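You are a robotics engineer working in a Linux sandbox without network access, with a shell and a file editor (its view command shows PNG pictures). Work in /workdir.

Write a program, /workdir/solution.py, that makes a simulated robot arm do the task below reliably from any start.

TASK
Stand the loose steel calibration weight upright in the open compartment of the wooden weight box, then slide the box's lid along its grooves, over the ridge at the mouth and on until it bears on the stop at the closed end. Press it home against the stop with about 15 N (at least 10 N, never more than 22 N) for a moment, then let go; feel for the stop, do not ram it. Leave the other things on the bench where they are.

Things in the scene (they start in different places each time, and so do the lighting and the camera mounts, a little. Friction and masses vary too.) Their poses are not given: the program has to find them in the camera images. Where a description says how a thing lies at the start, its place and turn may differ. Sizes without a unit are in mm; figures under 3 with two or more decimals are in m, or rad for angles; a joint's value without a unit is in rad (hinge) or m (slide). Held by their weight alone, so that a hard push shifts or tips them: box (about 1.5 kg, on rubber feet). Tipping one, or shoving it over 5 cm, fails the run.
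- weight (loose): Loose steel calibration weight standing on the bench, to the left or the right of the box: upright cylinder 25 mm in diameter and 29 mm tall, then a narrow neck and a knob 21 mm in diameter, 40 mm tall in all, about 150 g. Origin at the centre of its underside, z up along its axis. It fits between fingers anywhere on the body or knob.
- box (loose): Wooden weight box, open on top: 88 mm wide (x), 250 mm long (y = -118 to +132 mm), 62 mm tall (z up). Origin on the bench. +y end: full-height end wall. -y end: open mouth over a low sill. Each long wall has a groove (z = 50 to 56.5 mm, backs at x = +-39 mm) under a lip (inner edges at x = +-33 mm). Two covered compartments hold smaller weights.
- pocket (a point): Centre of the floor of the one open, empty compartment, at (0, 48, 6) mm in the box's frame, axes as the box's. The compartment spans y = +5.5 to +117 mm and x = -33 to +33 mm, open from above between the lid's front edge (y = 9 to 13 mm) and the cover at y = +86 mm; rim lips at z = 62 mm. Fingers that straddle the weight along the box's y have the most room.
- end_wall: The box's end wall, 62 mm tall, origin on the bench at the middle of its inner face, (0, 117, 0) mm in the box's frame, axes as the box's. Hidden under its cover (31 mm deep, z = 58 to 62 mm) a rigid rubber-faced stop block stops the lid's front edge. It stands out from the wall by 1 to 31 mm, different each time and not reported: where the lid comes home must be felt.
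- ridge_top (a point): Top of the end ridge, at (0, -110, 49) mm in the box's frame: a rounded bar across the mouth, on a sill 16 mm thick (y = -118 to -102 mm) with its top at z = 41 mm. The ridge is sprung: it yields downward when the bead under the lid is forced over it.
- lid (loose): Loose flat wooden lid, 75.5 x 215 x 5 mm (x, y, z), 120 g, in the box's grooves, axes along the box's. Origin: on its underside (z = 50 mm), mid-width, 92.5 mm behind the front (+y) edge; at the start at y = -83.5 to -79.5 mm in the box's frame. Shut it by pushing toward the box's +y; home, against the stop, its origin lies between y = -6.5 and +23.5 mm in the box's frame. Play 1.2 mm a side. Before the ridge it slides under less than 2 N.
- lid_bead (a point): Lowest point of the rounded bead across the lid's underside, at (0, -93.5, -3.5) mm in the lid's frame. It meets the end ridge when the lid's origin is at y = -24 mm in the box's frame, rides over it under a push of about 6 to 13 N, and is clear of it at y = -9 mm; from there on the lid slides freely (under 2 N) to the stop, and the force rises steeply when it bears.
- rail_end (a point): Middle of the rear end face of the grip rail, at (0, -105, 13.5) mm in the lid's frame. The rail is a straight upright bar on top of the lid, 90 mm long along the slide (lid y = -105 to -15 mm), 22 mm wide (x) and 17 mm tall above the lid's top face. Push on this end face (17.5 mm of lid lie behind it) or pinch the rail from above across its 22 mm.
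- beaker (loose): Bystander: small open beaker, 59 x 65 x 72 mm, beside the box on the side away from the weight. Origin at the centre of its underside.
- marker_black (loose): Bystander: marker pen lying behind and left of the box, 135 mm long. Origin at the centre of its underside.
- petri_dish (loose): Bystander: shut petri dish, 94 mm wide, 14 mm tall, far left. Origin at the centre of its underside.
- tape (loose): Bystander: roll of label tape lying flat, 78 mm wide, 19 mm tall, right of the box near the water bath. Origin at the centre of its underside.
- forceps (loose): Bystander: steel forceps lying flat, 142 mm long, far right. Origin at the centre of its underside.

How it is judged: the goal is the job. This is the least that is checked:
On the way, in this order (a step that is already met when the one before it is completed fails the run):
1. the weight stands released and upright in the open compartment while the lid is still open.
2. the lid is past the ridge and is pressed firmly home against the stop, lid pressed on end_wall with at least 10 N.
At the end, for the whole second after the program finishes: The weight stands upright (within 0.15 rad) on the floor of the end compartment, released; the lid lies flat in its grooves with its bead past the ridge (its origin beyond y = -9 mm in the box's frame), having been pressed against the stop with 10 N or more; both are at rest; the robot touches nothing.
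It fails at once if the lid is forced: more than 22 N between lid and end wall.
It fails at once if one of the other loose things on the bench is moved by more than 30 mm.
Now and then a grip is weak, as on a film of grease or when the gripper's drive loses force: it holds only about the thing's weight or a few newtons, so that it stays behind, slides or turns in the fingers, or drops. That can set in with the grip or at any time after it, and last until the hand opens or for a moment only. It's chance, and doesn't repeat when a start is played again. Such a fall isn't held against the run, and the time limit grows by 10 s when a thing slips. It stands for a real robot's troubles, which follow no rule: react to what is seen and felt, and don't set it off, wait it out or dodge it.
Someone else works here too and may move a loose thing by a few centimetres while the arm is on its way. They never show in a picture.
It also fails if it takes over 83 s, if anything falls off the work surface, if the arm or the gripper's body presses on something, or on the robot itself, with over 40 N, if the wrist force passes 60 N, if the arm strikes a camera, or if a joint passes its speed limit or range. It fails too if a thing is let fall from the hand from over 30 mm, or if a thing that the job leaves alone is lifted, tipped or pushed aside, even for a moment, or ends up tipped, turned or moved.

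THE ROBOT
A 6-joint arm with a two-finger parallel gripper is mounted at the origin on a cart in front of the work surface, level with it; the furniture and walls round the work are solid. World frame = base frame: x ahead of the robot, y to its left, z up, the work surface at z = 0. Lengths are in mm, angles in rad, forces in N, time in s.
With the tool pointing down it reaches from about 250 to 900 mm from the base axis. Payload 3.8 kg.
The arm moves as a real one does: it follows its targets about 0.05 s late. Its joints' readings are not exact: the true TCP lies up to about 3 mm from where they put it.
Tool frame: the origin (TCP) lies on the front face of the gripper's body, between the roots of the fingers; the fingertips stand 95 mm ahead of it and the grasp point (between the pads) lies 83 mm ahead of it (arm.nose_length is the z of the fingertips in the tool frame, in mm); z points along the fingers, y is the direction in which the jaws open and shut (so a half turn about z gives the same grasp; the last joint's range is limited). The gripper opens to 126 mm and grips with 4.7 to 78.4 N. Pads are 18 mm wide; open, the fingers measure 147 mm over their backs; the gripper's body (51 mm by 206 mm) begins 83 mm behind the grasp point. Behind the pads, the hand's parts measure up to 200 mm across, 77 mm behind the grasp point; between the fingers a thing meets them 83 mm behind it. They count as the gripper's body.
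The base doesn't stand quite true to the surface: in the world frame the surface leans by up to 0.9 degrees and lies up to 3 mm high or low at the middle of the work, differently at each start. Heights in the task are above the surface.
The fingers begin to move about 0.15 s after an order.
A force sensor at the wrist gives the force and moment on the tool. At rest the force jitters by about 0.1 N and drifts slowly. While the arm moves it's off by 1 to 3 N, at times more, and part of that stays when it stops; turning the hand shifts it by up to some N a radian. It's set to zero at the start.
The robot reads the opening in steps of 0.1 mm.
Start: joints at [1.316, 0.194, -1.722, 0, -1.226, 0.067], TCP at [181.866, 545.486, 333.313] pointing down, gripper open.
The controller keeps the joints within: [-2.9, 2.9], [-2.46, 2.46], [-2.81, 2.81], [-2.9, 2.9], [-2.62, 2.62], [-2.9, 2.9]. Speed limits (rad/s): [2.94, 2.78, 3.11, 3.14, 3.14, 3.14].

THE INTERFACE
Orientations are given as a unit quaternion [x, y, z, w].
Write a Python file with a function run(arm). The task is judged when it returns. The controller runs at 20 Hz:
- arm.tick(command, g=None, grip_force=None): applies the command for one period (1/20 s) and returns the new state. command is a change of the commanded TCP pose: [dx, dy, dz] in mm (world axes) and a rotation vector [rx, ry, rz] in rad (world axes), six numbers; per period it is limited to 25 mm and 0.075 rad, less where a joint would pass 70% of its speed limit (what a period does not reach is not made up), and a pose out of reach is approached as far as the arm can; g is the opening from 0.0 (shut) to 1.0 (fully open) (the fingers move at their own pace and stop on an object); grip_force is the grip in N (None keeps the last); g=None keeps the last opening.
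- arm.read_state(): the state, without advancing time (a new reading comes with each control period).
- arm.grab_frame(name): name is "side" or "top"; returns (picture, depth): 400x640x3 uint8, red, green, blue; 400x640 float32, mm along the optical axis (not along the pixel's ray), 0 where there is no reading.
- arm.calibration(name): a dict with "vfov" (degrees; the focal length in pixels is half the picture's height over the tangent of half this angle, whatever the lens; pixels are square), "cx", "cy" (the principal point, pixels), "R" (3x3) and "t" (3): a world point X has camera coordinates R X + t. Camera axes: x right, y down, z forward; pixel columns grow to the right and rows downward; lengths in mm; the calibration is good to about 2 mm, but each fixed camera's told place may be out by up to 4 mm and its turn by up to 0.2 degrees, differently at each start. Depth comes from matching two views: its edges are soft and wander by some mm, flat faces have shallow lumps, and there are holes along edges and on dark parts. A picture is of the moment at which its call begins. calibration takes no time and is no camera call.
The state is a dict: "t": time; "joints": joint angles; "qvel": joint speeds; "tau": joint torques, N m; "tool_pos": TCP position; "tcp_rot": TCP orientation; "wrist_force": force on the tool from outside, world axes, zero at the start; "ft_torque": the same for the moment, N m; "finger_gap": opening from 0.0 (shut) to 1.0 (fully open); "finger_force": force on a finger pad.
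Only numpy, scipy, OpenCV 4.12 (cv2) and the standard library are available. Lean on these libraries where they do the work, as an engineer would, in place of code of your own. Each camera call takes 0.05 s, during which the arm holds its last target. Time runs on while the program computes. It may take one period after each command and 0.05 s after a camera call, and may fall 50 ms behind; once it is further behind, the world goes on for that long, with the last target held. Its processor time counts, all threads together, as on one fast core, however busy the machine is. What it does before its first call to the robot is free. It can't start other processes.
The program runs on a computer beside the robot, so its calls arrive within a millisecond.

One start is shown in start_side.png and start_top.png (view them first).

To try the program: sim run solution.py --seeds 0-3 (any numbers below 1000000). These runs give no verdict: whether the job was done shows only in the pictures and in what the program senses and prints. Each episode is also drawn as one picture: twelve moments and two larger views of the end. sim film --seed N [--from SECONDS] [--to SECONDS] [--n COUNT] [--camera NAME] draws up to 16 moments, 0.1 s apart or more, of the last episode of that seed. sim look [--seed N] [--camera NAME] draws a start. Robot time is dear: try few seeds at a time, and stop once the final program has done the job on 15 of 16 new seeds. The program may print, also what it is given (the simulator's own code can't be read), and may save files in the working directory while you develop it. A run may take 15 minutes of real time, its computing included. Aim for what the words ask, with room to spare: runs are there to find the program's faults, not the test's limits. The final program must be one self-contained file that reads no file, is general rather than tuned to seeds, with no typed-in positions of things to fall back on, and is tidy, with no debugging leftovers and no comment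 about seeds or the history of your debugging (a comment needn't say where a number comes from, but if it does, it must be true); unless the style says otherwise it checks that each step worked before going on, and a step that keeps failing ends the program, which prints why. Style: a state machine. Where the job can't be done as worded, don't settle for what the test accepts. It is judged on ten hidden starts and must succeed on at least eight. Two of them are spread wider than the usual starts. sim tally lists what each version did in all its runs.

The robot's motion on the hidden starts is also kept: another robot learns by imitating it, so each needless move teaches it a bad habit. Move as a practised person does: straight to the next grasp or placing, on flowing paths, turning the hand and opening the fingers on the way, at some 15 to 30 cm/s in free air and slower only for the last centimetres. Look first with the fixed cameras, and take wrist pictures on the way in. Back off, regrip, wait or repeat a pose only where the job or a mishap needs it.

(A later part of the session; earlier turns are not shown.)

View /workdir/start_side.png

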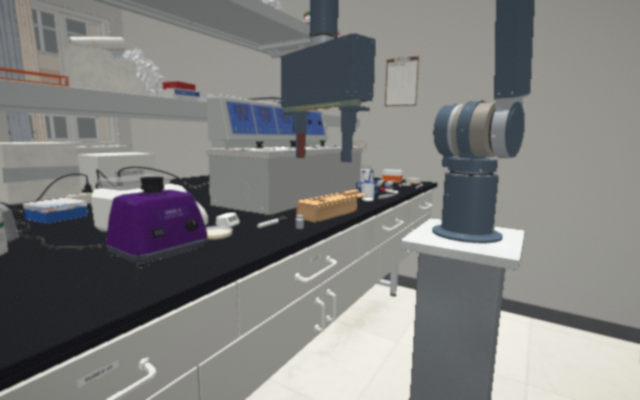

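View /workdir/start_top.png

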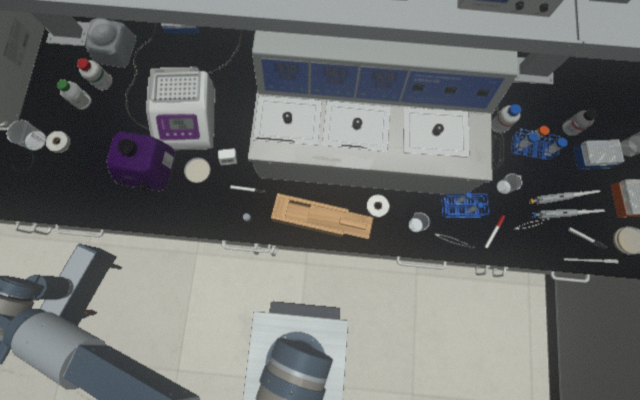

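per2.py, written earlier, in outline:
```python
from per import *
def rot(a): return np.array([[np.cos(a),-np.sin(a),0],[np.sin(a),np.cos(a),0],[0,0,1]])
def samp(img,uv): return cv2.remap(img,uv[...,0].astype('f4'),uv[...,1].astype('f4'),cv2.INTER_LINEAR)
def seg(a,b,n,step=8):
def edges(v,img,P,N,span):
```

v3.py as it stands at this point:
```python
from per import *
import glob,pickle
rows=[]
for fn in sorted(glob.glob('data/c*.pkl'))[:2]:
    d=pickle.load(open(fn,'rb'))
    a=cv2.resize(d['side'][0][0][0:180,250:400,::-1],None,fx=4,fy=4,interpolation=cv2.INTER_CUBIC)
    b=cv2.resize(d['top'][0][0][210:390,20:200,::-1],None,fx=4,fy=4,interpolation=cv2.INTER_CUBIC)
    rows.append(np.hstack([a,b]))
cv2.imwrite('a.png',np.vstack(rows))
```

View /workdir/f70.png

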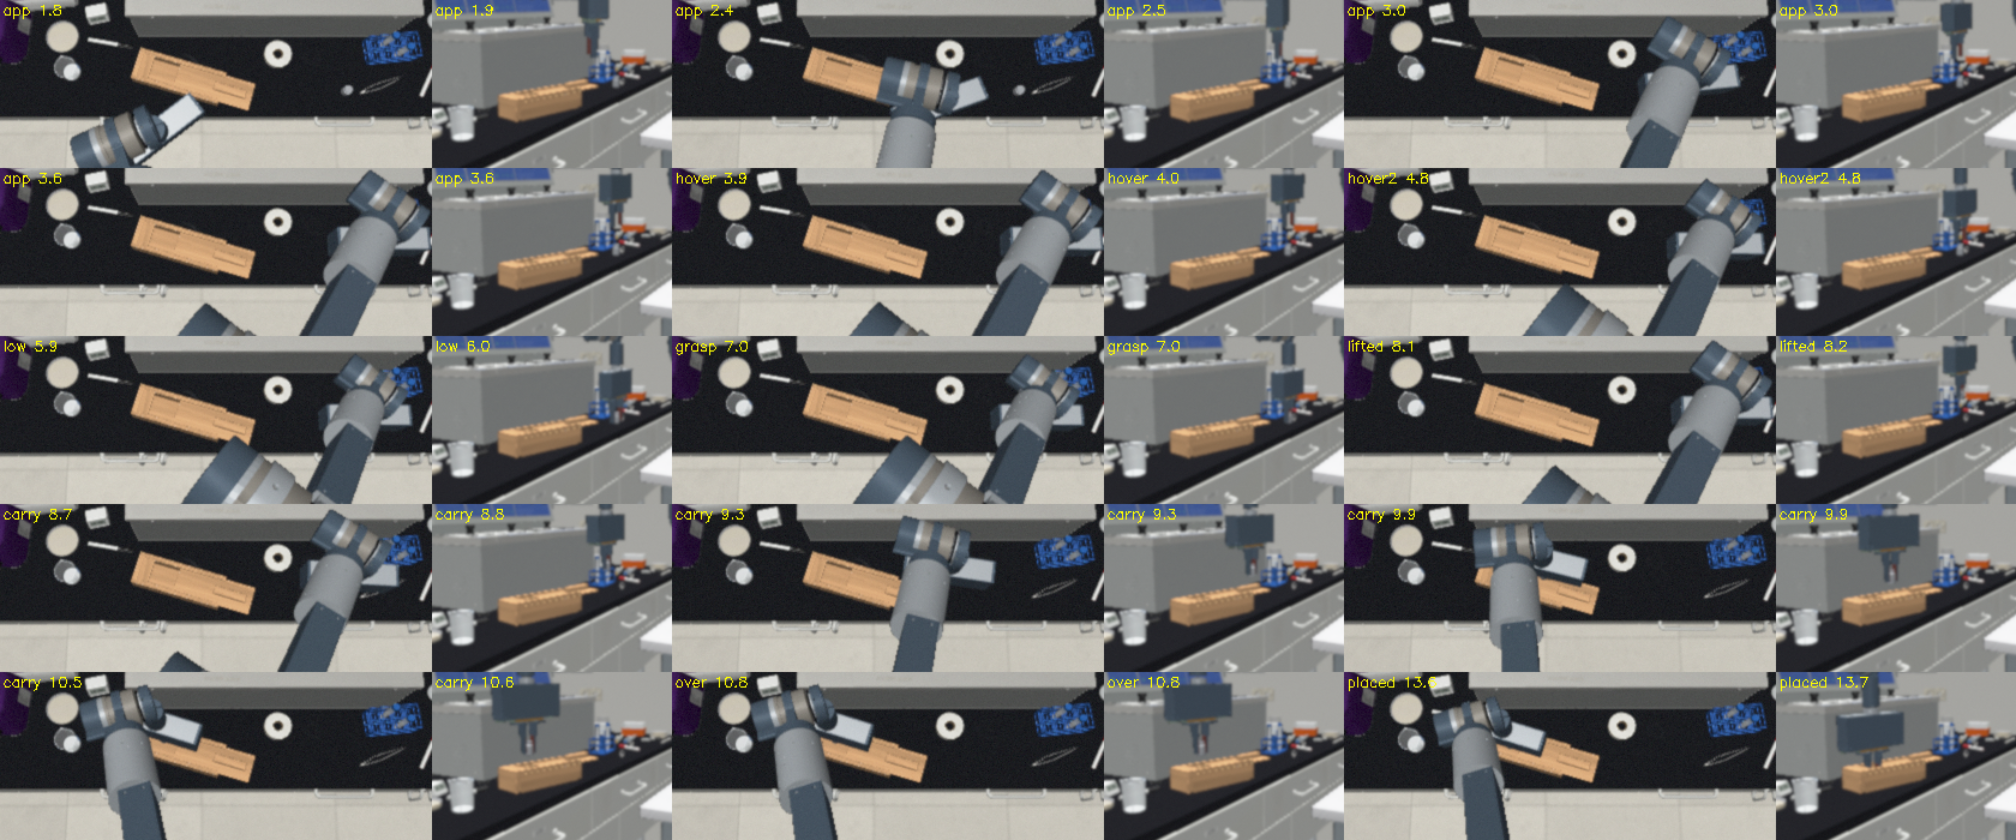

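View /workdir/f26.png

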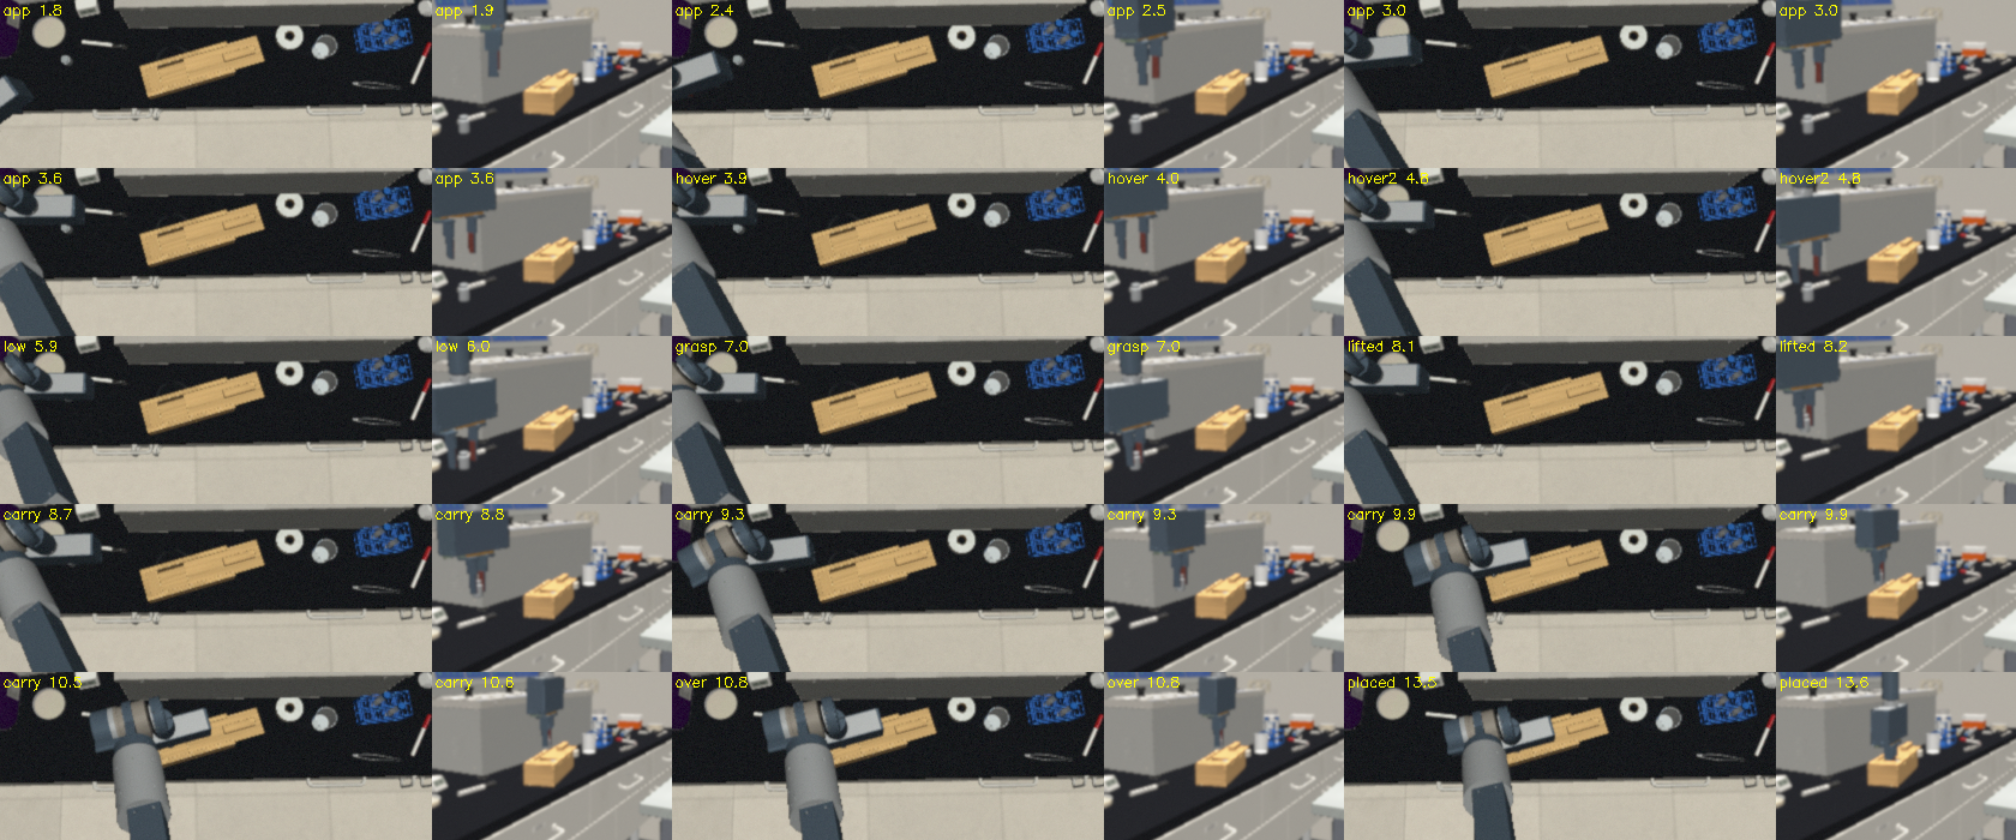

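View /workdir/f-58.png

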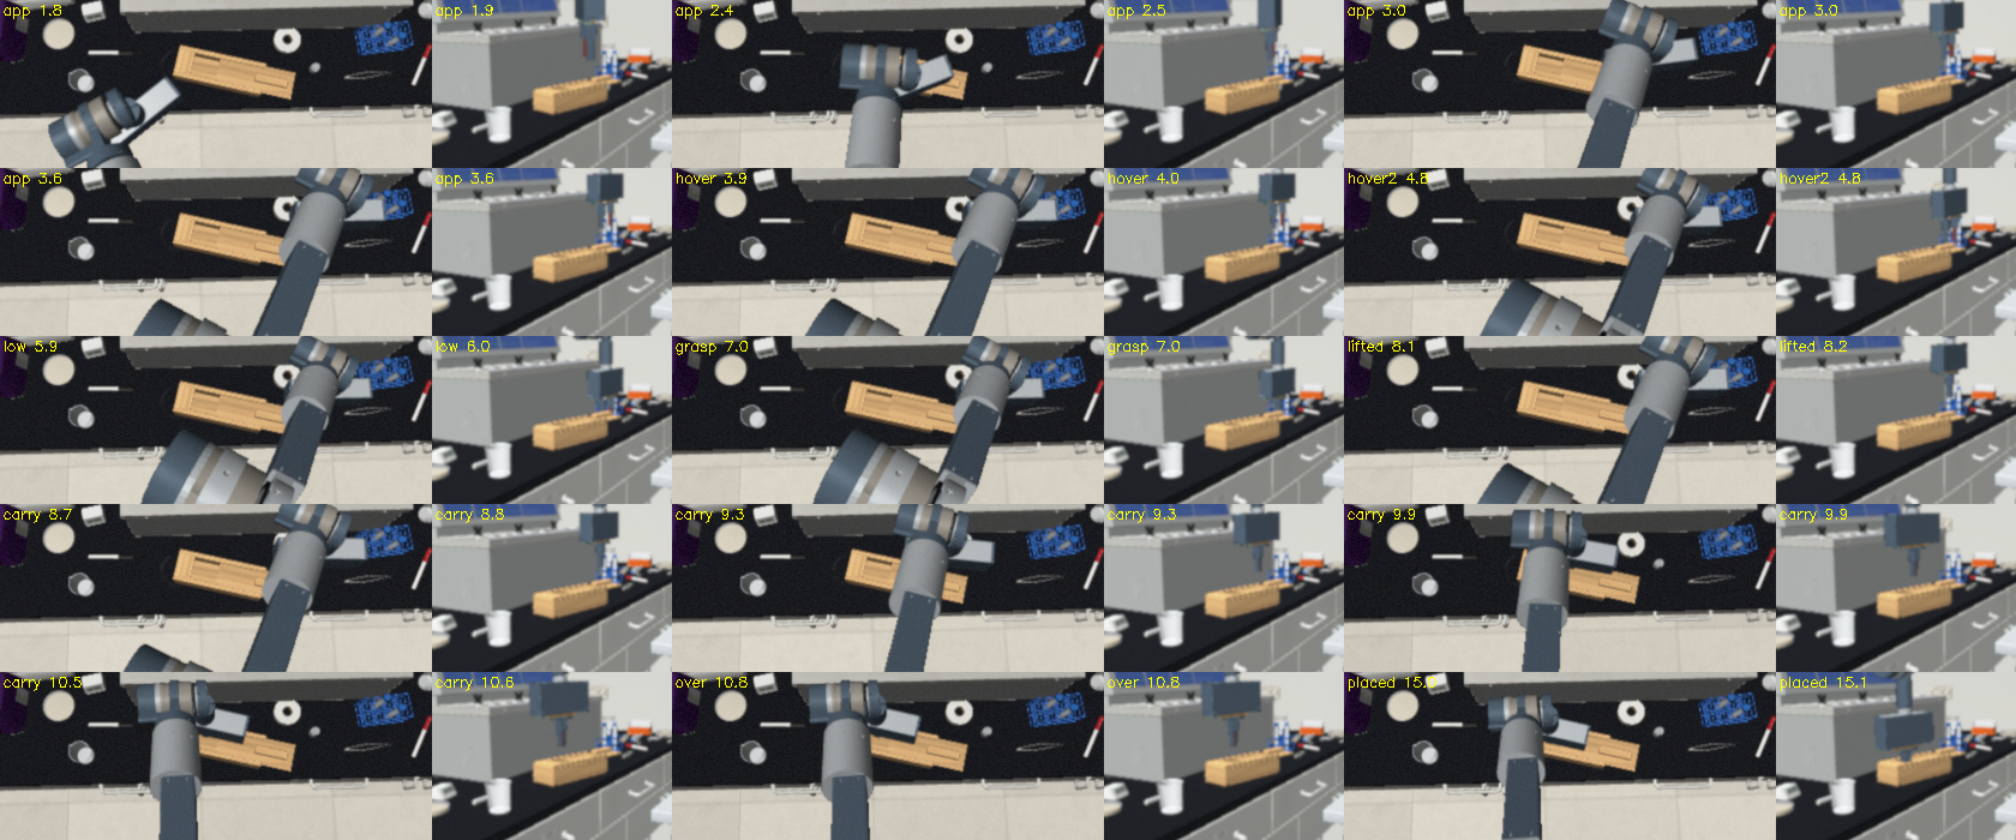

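```bash
cd /workdir; cat > v5.py <<'E'
from per2 import *
import pickle
from scipy.spatial.transform import Rotation as Rot
np.set_printoptions(precision=1,suppress=True,linewidth=200,legacy='1.25')
rows=[]
for k in ('70','26','-58'):
    d=pickle.load(open('logs/r_%s.pkl'%k,'rb'));row=[]
    for tag,n,s,(im,dep) in d['fr']:
        if n!='top':continue
        v=View(im,dep,d['cal']['top']);R=Rot.from_quat(s['tcp_rot']).as_matrix();p=s['tool_pos']
        L=(v.W-p)@R
        m=(abs(L[...,0])<17)&(abs(L[...,1])<92)&(abs(L[...,1])>45)&(abs(L[...,2]+100)<25)&(v.rgb.min(-1)>100)
        if m.sum()>10:print(k,tag,p,m.sum(),round(np.median(L[m][:,2]),1),np.median(v.rgb[m],0))
        if tag in('start','hover','low','over','placed'):
            X,Y=np.meshgrid(np.arange(-50,50,.3),np.arange(-130,130,.5))
            P=np.stack([X,Y,X*0-98],-1)@R.T+p
            o=samp(im[...,::-1].copy(),v.proj(P));cv2.rectangle(o,(int(24.5/.3),54),(int(75.5/.3),466),(0,0,255));row.append(o)
    rows.append(np.hstack(row))
cv2.imwrite('a.png',np.vstack(rows))
E
python3 v5.py
```

View /workdir/a.png

```text
70 start [181.7 544.9 332.2] 391 -102.7 [184. 190. 194.]
70 app [196.8 488.1 324.4] 396 -101.4 [194. 199. 203.]
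70 app [244.9 322.4 302.8] 330 -101.1 [220. 223. 226.]
70 app [310.9  98.9 274. ] 256 -100.2 [218. 222. 224.]
70 app [ 375.1 -132.9  241.9] 220 -102.5 [184. 189. 193.]
70 app [ 429.6 -315.2  217.3] 123 -103.2 [173. 178. 183.]
70 app [ 454.  -399.7  205.5] 137 -103.4 [173. 178. 183.]
70 hover [ 453.5 -400.8  205.1] 128 -102.7 [173. 178. 182.]
70 hover2 [ 452.5 -401.2  147.7] 134 -101.8 [173. 179. 183.]
70 low [ 452.9 -401.5   98.3] 117 -101.0 [174. 180. 184.]
70 grasp [ 452.9 -401.5   98.3] 122 -102.1 [174. 180. 184.]
70 lifted [ 453.7 -402.1  191.2] 124 -103.3 [173. 179. 183.]
70 carry [ 458.4 -335.4  189.1] 140 -101.7 [173.  178.5 183. ]
70 carry [ 475.9 -164.1  191.7] 209 -102.2 [178. 184. 188.]
70 carry [491.7  17.7 193.7] 205 -101.2 [192. 197. 202.]
70 carry [503.9 113.6 194.9] 199 -99.8 [198. 203. 207.]
70 over [503.5 115.  194.2] 200 -100.3 [197. 203. 207.]
70 placed [503.7 115.8 109.8] 176 -100.6 [201. 207. 211.]
70 out [504.  115.9 189.4] 199 -99.6 [197. 203. 207.]
26 start [181.7 544.9 332.2] 473 -104.7 [160. 163. 162.]
26 app [201.8 535.5 325.5] 487 -104.8 [161. 164. 162.]
26 app [262.  505.3 303.9] 415 -104.7 [164. 166. 165.]
26 app [340.6 465.6 271.9] 321 -104.1 [165. 168. 167.]
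26 app [420.4 423.9 239.2] 236 -106.3 [167. 170. 168.]
26 app [487.4 392.3 215.5] 202 -104.7 [165. 168. 167.]
26 app [516.2 378.  204.6] 191 -102.7 [165. 168. 166.]
26 hover [516.4 377.9 204.6] 202 -102.0 [165. 168. 166.]
26 hover2 [515.9 377.5 147.7] 171 -103.3 [165. 169. 167.]
26 low [516.2 377.7 104.2] 160 -104.6 [167. 170. 169.]
26 grasp [515.7 378.4 104.2] 151 -104.4 [167. 170. 168.]
26 lifted [516.4 379.  197. ] 179 -101.8 [165. 168. 166.]
26 carry [508.5 339.  194.6] 186 -103.2 [166. 169. 167.]
26 carry [493.6 237.5 195.2] 198 -103.8 [171. 174. 172.]
26 carry [477.3 130.4 195.3] 185 -102.8 [176. 179. 177.]
26 carry [468.3  73.2 195. ] 195 -102.5 [180. 183. 181.]
26 over [468.1  72.4 195. ] 196 -104.3 [180. 183. 181.]
26 placed [467.9  72.3 111.4] 168 -103.3 [182. 185. 183.]
26 out [467.6  72.8 189.3] 189 -103.5 [180. 183. 181.]
-58 start [181.7 544.9 332.2] 319 -108.3 [239. 239. 239.]
-58 app [199.5 492.2 325.3] 339 -107.8 [241. 241. 241.]
-58 app [254.5 339.8 303.3] 302 -106.8 [243. 243. 244.]
-58 app [329.7 133.8 274. ] 251 -104.5 [209. 213. 216.]
-58 app [403.5 -79.5 242.1] 222 -108.4 [184. 188. 191.]
-58 app [ 465.3 -246.8  217.6] 189 -108.4 [180. 184. 187.]
-58 app [ 493.7 -326.   205.2] 183 -107.3 [179. 184. 187.]
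-58 hover [ 493.3 -327.1  204.9] 171 -107.4 [179. 184. 187.]
-58 hover2 [ 492.3 -327.3  147.7] 153 -108.2 [179. 183. 186.]
-58 low [ 492.8 -327.6  103.7] 152 -109.0 [178. 183. 185.]
-58 grasp [ 492.8 -327.6  103.7] 132 -110.8 [178.  183.  185.5]
-58 lifted [ 493.6 -328.   196.5] 166 -107.7 [179. 184. 187.]
-58 carry [ 492.7 -286.   194.3] 152 -109.3 [180. 184. 187.]
-58 carry [ 494.8 -181.7  196.3] 198 -108.1 [181. 186. 188.]
-58 carry [497.  -70.6 197.9] 195 -107.7 [180. 184. 187.]
-58 carry [497.8 -11.7 198.4] 201 -108.4 [181. 186. 189.]
-58 over [497.7 -10.8 198.4] 201 -106.9 [182. 187. 189.]
-58 placed [497.7 -10.8  99.9] 166 -106.3 [188. 192. 195.]
-58 out [496.5 -12.7 190.6] 194 -106.4 [182. 187. 189.]
```

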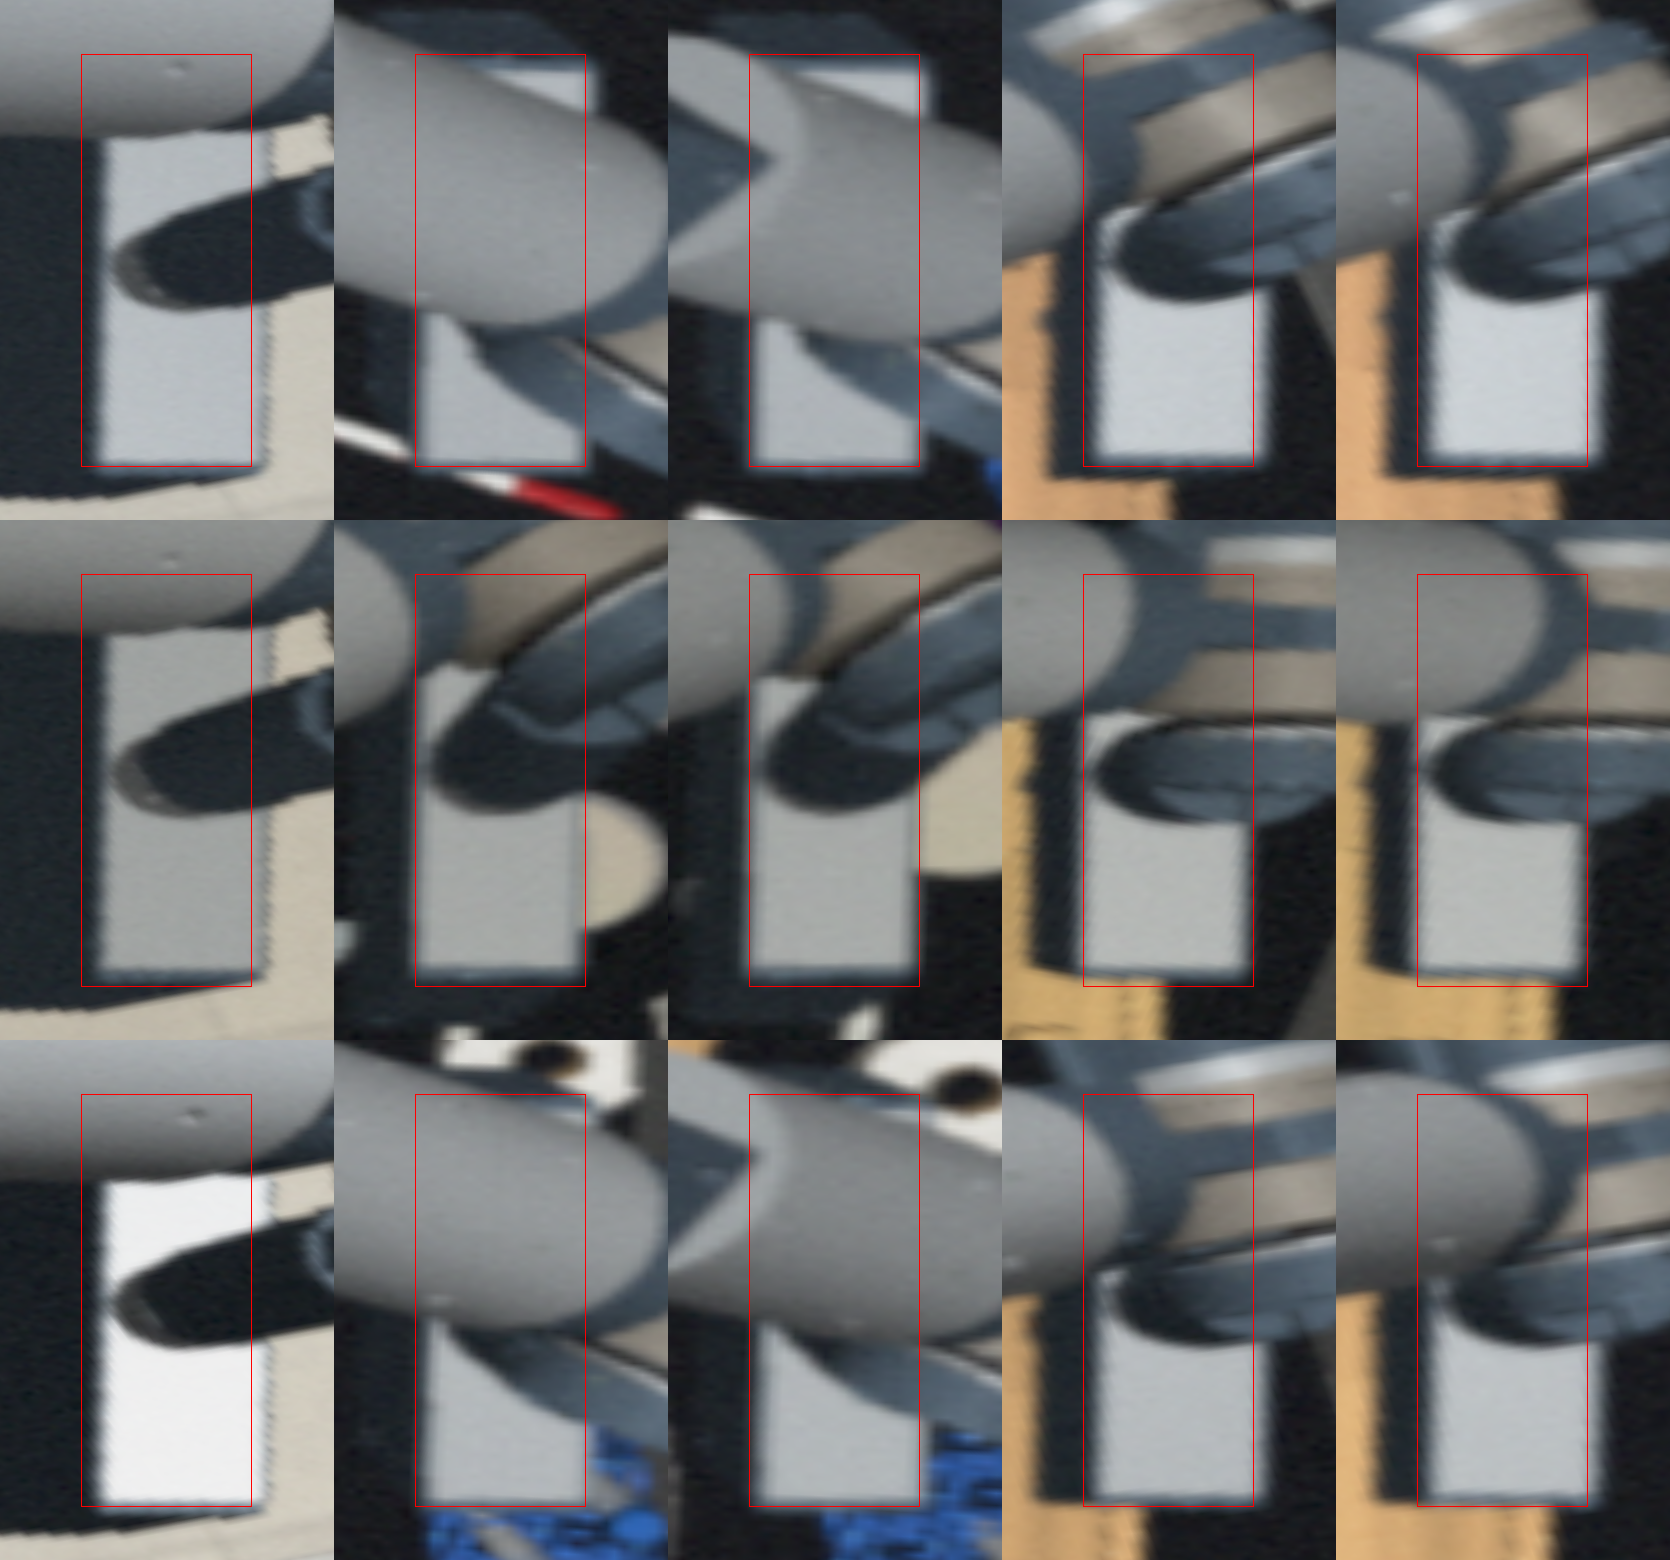

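```bash
cd /workdir; cat > v6.py <<'E'
from per2 import *
import pickle,glob
from scipy.spatial.transform import Rotation as Rot
np.set_printoptions(precision=1,suppress=True,linewidth=200,legacy='1.25')
def fit(v,s):
    R=Rot.from_quat(s['tcp_rot']).as_matrix();p=s['tool_pos'].copy()
    L=(v.W-p)@R
    m=(abs(L[...,0])<17)&(abs(L[...,1])<92)&(abs(L[...,1])>45)&(abs(L[...,2]+103)<15)&(v.rgb.min(-1)>100)
    dz=-(np.median(L[m][:,2])+103)
    out=[]
    img=v.rgb[...,0].copy()
    for a,b,n in (((24,-92,-103),(24,-50,-103),(1,0,0)),((-24,-92,-103),(-24,-50,-103),(-1,0,0)),((-16,-100,-103),(16,-100,-103),(0,-1,0)),((-16,100,-103),(16,100,-103),(0,1,0))):
        E=seg(a,b,n,4);X=E[:,:3]@R.T+p+[0,0,dz];N=E[:,3:]@R.T
        d,g=edges(v,img,X,N,10);I=X-9*N
        uv=v.proj(I);dd=samp(v.depth,uv[None])[0];vis=abs(dd-(I@v.R[2]+v.t[2]))<15
        k=vis&(g>4)
        out.append(np.median(d[k]) if k.sum()>2 else np.nan)
    out=np.array(out)
    return 'dz %.1f edges %s  hw %.1f dx %.1f hl %.1f'%(dz,out,24+(out[0]+out[1])/2,(out[0]-out[1])/2,100+(out[2]+out[3])/2)
for k in ('70','26','-58'):
    d=pickle.load(open('logs/r_%s.pkl'%k,'rb'))
    for tag,n,s,(im,dep) in d['fr']:
        if n=='top':print(k,tag,s['tool_pos'],fit(View(im,dep,d['cal']['top']),s))
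    L=d['log'];i=next(i for i,l in enumerate(L) if l[0]=='push' and l[2]['finger_force']>.05);j=next(i for i,l in enumerate(L) if l[0]=='push' and l[2]['finger_force']>1)
    o,yaw,lid={'70':((489.62,69.73),-.2969,-82.7),'26':((480.31,26.2),.2647,-82.85),'-58':((485.84,-57.56),-.2476,-81.3)}[k]
    for q in(i,j):print('finger in box',rot(yaw).T@(L[q][2]['tool_pos']-[*o,0]),lid)
    P=[l for l in L if l[0] in('push','hold')];f0=P[0][2]['wrist_force']
    print(np.array([-(l[2]['wrist_force']-f0)@rot(yaw)[:,1] for l in P]))
for fn in sorted(glob.glob('data/c*.pkl')):
    d=pickle.load(open(fn,'rb'));print(fit(View(*d['top'][0],d['top_cal']),d['state']))
E
python3 v6.py
```

```text
70 start [181.7 544.9 332.2] dz -0.3 edges [nan nan nan 2.4]  hw nan dx nan hl nan
70 app [196.8 488.1 324.4] dz -1.6 edges [nan nan nan  2.]  hw nan dx nan hl nan
70 app [244.9 322.4 302.8] dz -1.9 edges [nan nan nan 1.1]  hw nan dx nan hl nan
70 app [310.9  98.9 274. ] dz -2.8 edges [ nan  nan  nan -0.3]  hw nan dx nan hl nan
70 app [ 375.1 -132.9  241.9] dz -0.6 edges [ nan  nan  nan -0.9]  hw nan dx nan hl nan
70 app [ 429.6 -315.2  217.3] dz 0.2 edges [ nan  nan  nan -0.9]  hw nan dx nan hl nan
70 app [ 454.  -399.7  205.5] dz 0.3 edges [ nan  nan  nan -0.6]  hw nan dx nan hl nan
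70 hover [ 453.5 -400.8  205.1] dz -0.4 edges [ nan  nan  nan -0.7]  hw nan dx nan hl nan
70 hover2 [ 452.5 -401.2  147.7] dz -1.2 edges [ nan  nan -4.2 -0.2]  hw nan dx nan hl 97.8
70 low [ 452.9 -401.5   98.3] dz -2.1 edges [nan nan nan 0.2]  hw nan dx nan hl nan
70 grasp [ 452.9 -401.5   98.3] dz -1.5 edges [2.8 nan nan 0. ]  hw nan dx nan hl nan
70 lifted [ 453.7 -402.1  191.2] dz 0.2 edges [ nan  nan  nan -1.5]  hw nan dx nan hl nan
70 carry [ 458.4 -335.4  189.1] dz -1.4 edges [ nan  nan  nan -0.2]  hw nan dx nan hl nan
70 carry [ 475.9 -164.1  191.7] dz -0.8 edges [ nan  nan  nan -0.9]  hw nan dx nan hl nan
70 carry [491.7  17.7 193.7] dz -1.8 edges [ nan  nan  nan -1.7]  hw nan dx nan hl nan
70 carry [503.9 113.6 194.9] dz -3.2 edges [ nan  nan  nan -2.4]  hw nan dx nan hl nan
70 over [503.5 115.  194.2] dz -2.7 edges [ nan  nan  nan -2.1]  hw nan dx nan hl nan
70 placed [503.7 115.8 109.8] dz -2.4 edges [ nan  nan  nan -2.5]  hw nan dx nan hl nan
70 out [504.  115.9 189.4] dz -3.4 edges [ nan  nan  nan -2.5]  hw nan dx nan hl nan
finger in box [  -0.5 -195.1  153.4] -82.7
finger in box [  -0.  -138.6  154.3] -82.7
[ 0.   0.3 -0.   0.1 -0.1  0.1  0.2 -0.1 -0.  -0.2  0.   0.1 -0.2 -0.1  0.  -0.1  0.5  0.2  0.1  0.1  0.  -0.1  0.   0.1  0.3 -0.1 -0.  -0.  -0.3 -0.3 -0.1  0.  -0.2  0.1  0.4  0.5  0.2  0.4  0.4
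  0.7  0.7  0.4  0.1  0.4  0.3  0.1  0.4  0.4  0.2  0.3  0.1  0.4  0.5  0.5  0.4  0.4  0.5  0.4  0.3  0.1  0.4  0.3 -0.1  0.5 -0.1  0.4  0.3  0.1  0.2 -0.1  0.2 -0.4  0.   0.2  0.3  0.3  0.2  0.3
  0.4  0.2  0.3  0.4  0.1  0.   0.1  0.1  0.2  0.4  0.3  1.4  4.   6.3  6.2  7.3  8.9 10.1  9.9  9.7  9.   8.5  4.2  8.3  7.7  7.1  6.9  6.5  6.1  6.   5.6  5.7  5.1  4.6  3.9  3.4  2.9  2.5  2.3
  1.6  1.4  1.   0.7 -0.2  0.   0.   0.1  0.3  0.2 -0.1 -0.2  0.4  0.6  0.4  0.1  0.4  0.3  0.3  0.5  0.4  0.5  0.5  0.4  0.6  0.5  0.5  0.4  0.3  0.2  0.6  0.6  0.4  0.5  0.4  0.5  0.4  0.2  0.2
  0.3  0.4  0.4  0.5  0.6  0.3  0.2  0.5  0.5  0.5  0.4  3.6 11.  13.5 16.3 16.4 16.5 16.3 16.5 16.5 16.3 16.4 16.3 16.3]
26 start [181.7 544.9 332.2] dz 1.7 edges [ nan -2.4  nan -3.9]  hw nan dx nan hl nan
26 app [201.8 535.5 325.5] dz 1.8 edges [ nan -1.9  nan -4.1]  hw nan dx nan hl nan
26 app [262.  505.3 303.9] dz 1.7 edges [ 0.1 -1.5  nan -4.7]  hw 23.3 dx 0.8 hl nan
26 app [340.6 465.6 271.9] dz 1.1 edges [ nan -0.8  nan -5.1]  hw nan dx nan hl nan
26 app [420.4 423.9 239.2] dz 3.3 edges [ nan  nan  nan -4.7]  hw nan dx nan hl nan
26 app [487.4 392.3 215.5] dz 1.7 edges [ nan  nan  nan -5.1]  hw nan dx nan hl nan
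26 app [516.2 378.  204.6] dz -0.3 edges [ nan  nan  nan -5.2]  hw nan dx nan hl nan
26 hover [516.4 377.9 204.6] dz -0.8 edges [ nan  nan  nan -5.1]  hw nan dx nan hl nan
26 hover2 [515.9 377.5 147.7] dz 0.3 edges [ nan  nan  nan -5.2]  hw nan dx nan hl nan
26 low [516.2 377.7 104.2] dz 1.6 edges [nan nan nan -5.]  hw nan dx nan hl nan
26 grasp [515.7 378.4 104.2] dz 1.5 edges [ nan  nan  nan -4.9]  hw nan dx nan hl nan
26 lifted [516.4 379.  197. ] dz -1.1 edges [ nan  nan  nan -5.6]  hw nan dx nan hl nan
26 carry [508.5 339.  194.6] dz 0.2 edges [ nan  nan  nan -4.6]  hw nan dx nan hl nan
26 carry [493.6 237.5 195.2] dz 0.8 edges [ nan  nan  nan -5.3]  hw nan dx nan hl nan
26 carry [477.3 130.4 195.3] dz -0.1 edges [ nan  nan  nan -5.3]  hw nan dx nan hl nan
26 carry [468.3  73.2 195. ] dz -0.5 edges [ nan  nan  nan -6.3]  hw nan dx nan hl nan
26 over [468.1  72.4 195. ] dz 1.3 edges [nan nan nan -6.]  hw nan dx nan hl nan
26 placed [467.9  72.3 111.4] dz 0.3 edges [nan nan nan -7.]  hw nan dx nan hl nan
26 out [467.6  72.8 189.3] dz 0.5 edges [ nan  nan  nan -6.4]  hw nan dx nan hl nan
finger in box [   0.1 -199.6  155.5] -82.85
finger in box [   0.1 -141.6  155.9] -82.85
[ 0.  -0.1  0.   0.3 -0.1  0.   0.2 -0.2 -0.1 -0.1 -0.1  0.   0.1  0.2  0.1 -0.   0.3  0.2  0.1  0.  -0.1  0.4  0.2  0.7  0.5  0.3  0.7  0.8  0.4  0.4  0.6  0.4  0.6  0.6  0.7  0.5  0.4  0.4  0.3
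  0.5  0.5  0.4 -0.1  0.3  0.3  0.3  0.4  0.3  0.3  0.5  0.4  0.5  0.4  0.4  0.6  0.5  1.   0.5  0.1  0.4  0.4  0.3  0.1  0.4  0.2  0.2  0.5  0.5  0.2 -0.   0.2 -0.1  0.3  0.3  0.3  0.4  0.4  0.4
  0.5  0.7  0.3  0.3  0.5  2.3  3.5  4.2  4.7  4.9  6.2  7.   7.   3.2  3.3  6.9  6.6  6.9  6.4  5.8  5.5  4.9  4.8  4.6  4.2  4.1  3.4  3.1  2.8  2.   1.7  1.2  0.9  0.5  0.1  0.   0.2  0.3  0.2
 -0.5 -0.3 -0.   0.2  0.   0.   0.1  0.4  0.7  0.3  0.4  0.3  0.4  0.3  0.1  0.1  0.2  0.2  0.6  0.4  0.3  0.6  0.4  0.5  0.4  0.3  0.3  0.3  0.4  0.3  0.5  0.5  0.5  0.3  0.4  0.5  0.3  0.3  0.2
  0.1  0.2  0.3  0.6  3.9  7.5 11.4 15.3 15.2 15.3 15.  15.1 15.  15.1 15.  15.1 15.  15.1]
-58 start [181.7 544.9 332.2] dz 5.2 edges [nan nan nan 2.8]  hw nan dx nan hl nan
-58 app [199.5 492.2 325.3] dz 4.8 edges [nan nan nan 1.9]  hw nan dx nan hl nan
-58 app [254.5 339.8 303.3] dz 3.8 edges [nan nan nan 0.6]  hw nan dx nan hl nan
-58 app [329.7 133.8 274. ] dz 1.5 edges [ nan  nan  nan -1.6]  hw nan dx nan hl nan
-58 app [403.5 -79.5 242.1] dz 5.4 edges [ nan  nan  nan -3.2]  hw nan dx nan hl nan
-58 app [ 465.3 -246.8  217.6] dz 5.4 edges [ nan  nan  nan -3.4]  hw nan dx nan hl nan
-58 app [ 493.7 -326.   205.2] dz 4.2 edges [ nan  nan  nan -2.8]  hw nan dx nan hl nan
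-58 hover [ 493.3 -327.1  204.9] dz 4.3 edges [ nan  nan  nan -2.8]  hw nan dx nan hl nan
-58 hover2 [ 492.3 -327.3  147.7] dz 5.2 edges [ nan  nan  nan -3.1]  hw nan dx nan hl nan
-58 low [ 492.8 -327.6  103.7] dz 6.0 edges [ nan  nan  nan -3.1]  hw nan dx nan hl nan
-58 grasp [ 492.8 -327.6  103.7] dz 7.5 edges [nan nan nan -4.]  hw nan dx nan hl nan
-58 lifted [ 493.6 -328.   196.5] dz 4.7 edges [ nan  nan  nan -3.3]  hw nan dx nan hl nan
-58 carry [ 492.7 -286.   194.3] dz 6.2 edges [ nan  nan  nan -2.4]  hw nan dx nan hl nan
-58 carry [ 494.8 -181.7  196.3] dz 5.1 edges [ nan  nan  nan -1.6]  hw nan dx nan hl nan
-58 carry [497.  -70.6 197.9] dz 4.7 edges [ nan  nan  nan -1.4]  hw nan dx nan hl nan
-58 carry [497.8 -11.7 198.4] dz 5.4 edges [ nan  nan  nan -2.2]  hw nan dx nan hl nan
-58 over [497.7 -10.8 198.4] dz 3.9 edges [ nan  nan  nan -2.4]  hw nan dx nan hl nan
-58 placed [497.7 -10.8  99.9] dz 3.3 edges [ nan  nan  nan -3.6]  hw nan dx nan hl nan
-58 out [496.5 -12.7 190.6] dz 3.4 edges [ nan  nan  nan -2.4]  hw nan dx nan hl nan
finger in box [   0.  -194.7  156.8] -81.3
finger in box [   0.  -137.6  157.8] -81.3
[ 0.   0.1  0.3  0.2  0.1  0.4  0.  -0.   0.2  0.2  0.2  0.2 -0.   0.1  0.3  0.4  0.1  0.2  0.   0.3  0.   0.  -0.1  0.   0.2  0.3  0.6  0.3  0.1 -0.2 -0.2  0.5  0.5  0.4  0.2  0.4  0.5  0.6  0.4
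  0.8  0.9  0.8  0.7  0.4  0.8  0.9  0.9  0.8  0.7  0.7  0.6  0.5  0.4  0.9  0.4  0.4  0.8  0.7  0.7  0.5  1.   0.6  0.4  0.6  0.7  0.4  0.7  0.3  0.8  0.2  0.2  0.6  0.4  0.5  0.5  0.5  0.2  0.6
  0.7  0.6  0.6  0.3  0.5  0.4  0.6  0.8  0.5  0.5  0.5  0.5  0.5  0.4  2.5  4.4  5.7  7.1  8.1  8.9  9.   8.5  8.2  8.5  6.6  9.3  7.9  7.6  7.   6.3  5.7  5.8  5.5  4.8  4.3  4.2  3.6  3.9  3.3
  2.9  2.3  1.9  1.6  0.6  0.3  0.4  0.2  0.2  0.4  0.2  0.2  0.1  0.8  0.5  0.6  0.7  0.6  0.7  0.7  0.9  0.6  1.   0.9  1.   0.9  1.1  0.8  1.   0.7  0.7  0.5  0.5  0.3  0.6  0.7  0.6  0.7  0.7
  0.7  0.8  0.8  0.9  1.   0.8  0.8  0.4  0.6  0.7  0.5  0.3  0.3  0.7  0.5  0.7  0.7  0.8  0.7  0.8  0.4  0.5  0.5  0.7  0.7  0.7  0.9  0.3  0.4  0.4  0.4  0.5  0.6  7.2 12.9 15.1 15.1 15.1 15.2
 15.  14.9 14.9 14.9 14.9 15.1]
dz 5.2 edges [nan nan nan 2.8]  hw nan dx nan hl nan
dz -0.3 edges [nan nan nan 2.4]  hw nan dx nan hl nan
dz 1.7 edges [ nan -2.4  nan -3.9]  hw nan dx nan hl nan
dz 2.3 edges [ nan  nan  nan -0.2]  hw nan dx nan hl nan
dz -0.2 edges [nan nan nan 0.1]  hw nan dx nan hl nan
dz -0.8 edges [ 0.9 -2.4  nan -2.5]  hw 23.2 dx 1.6 hl nan
```

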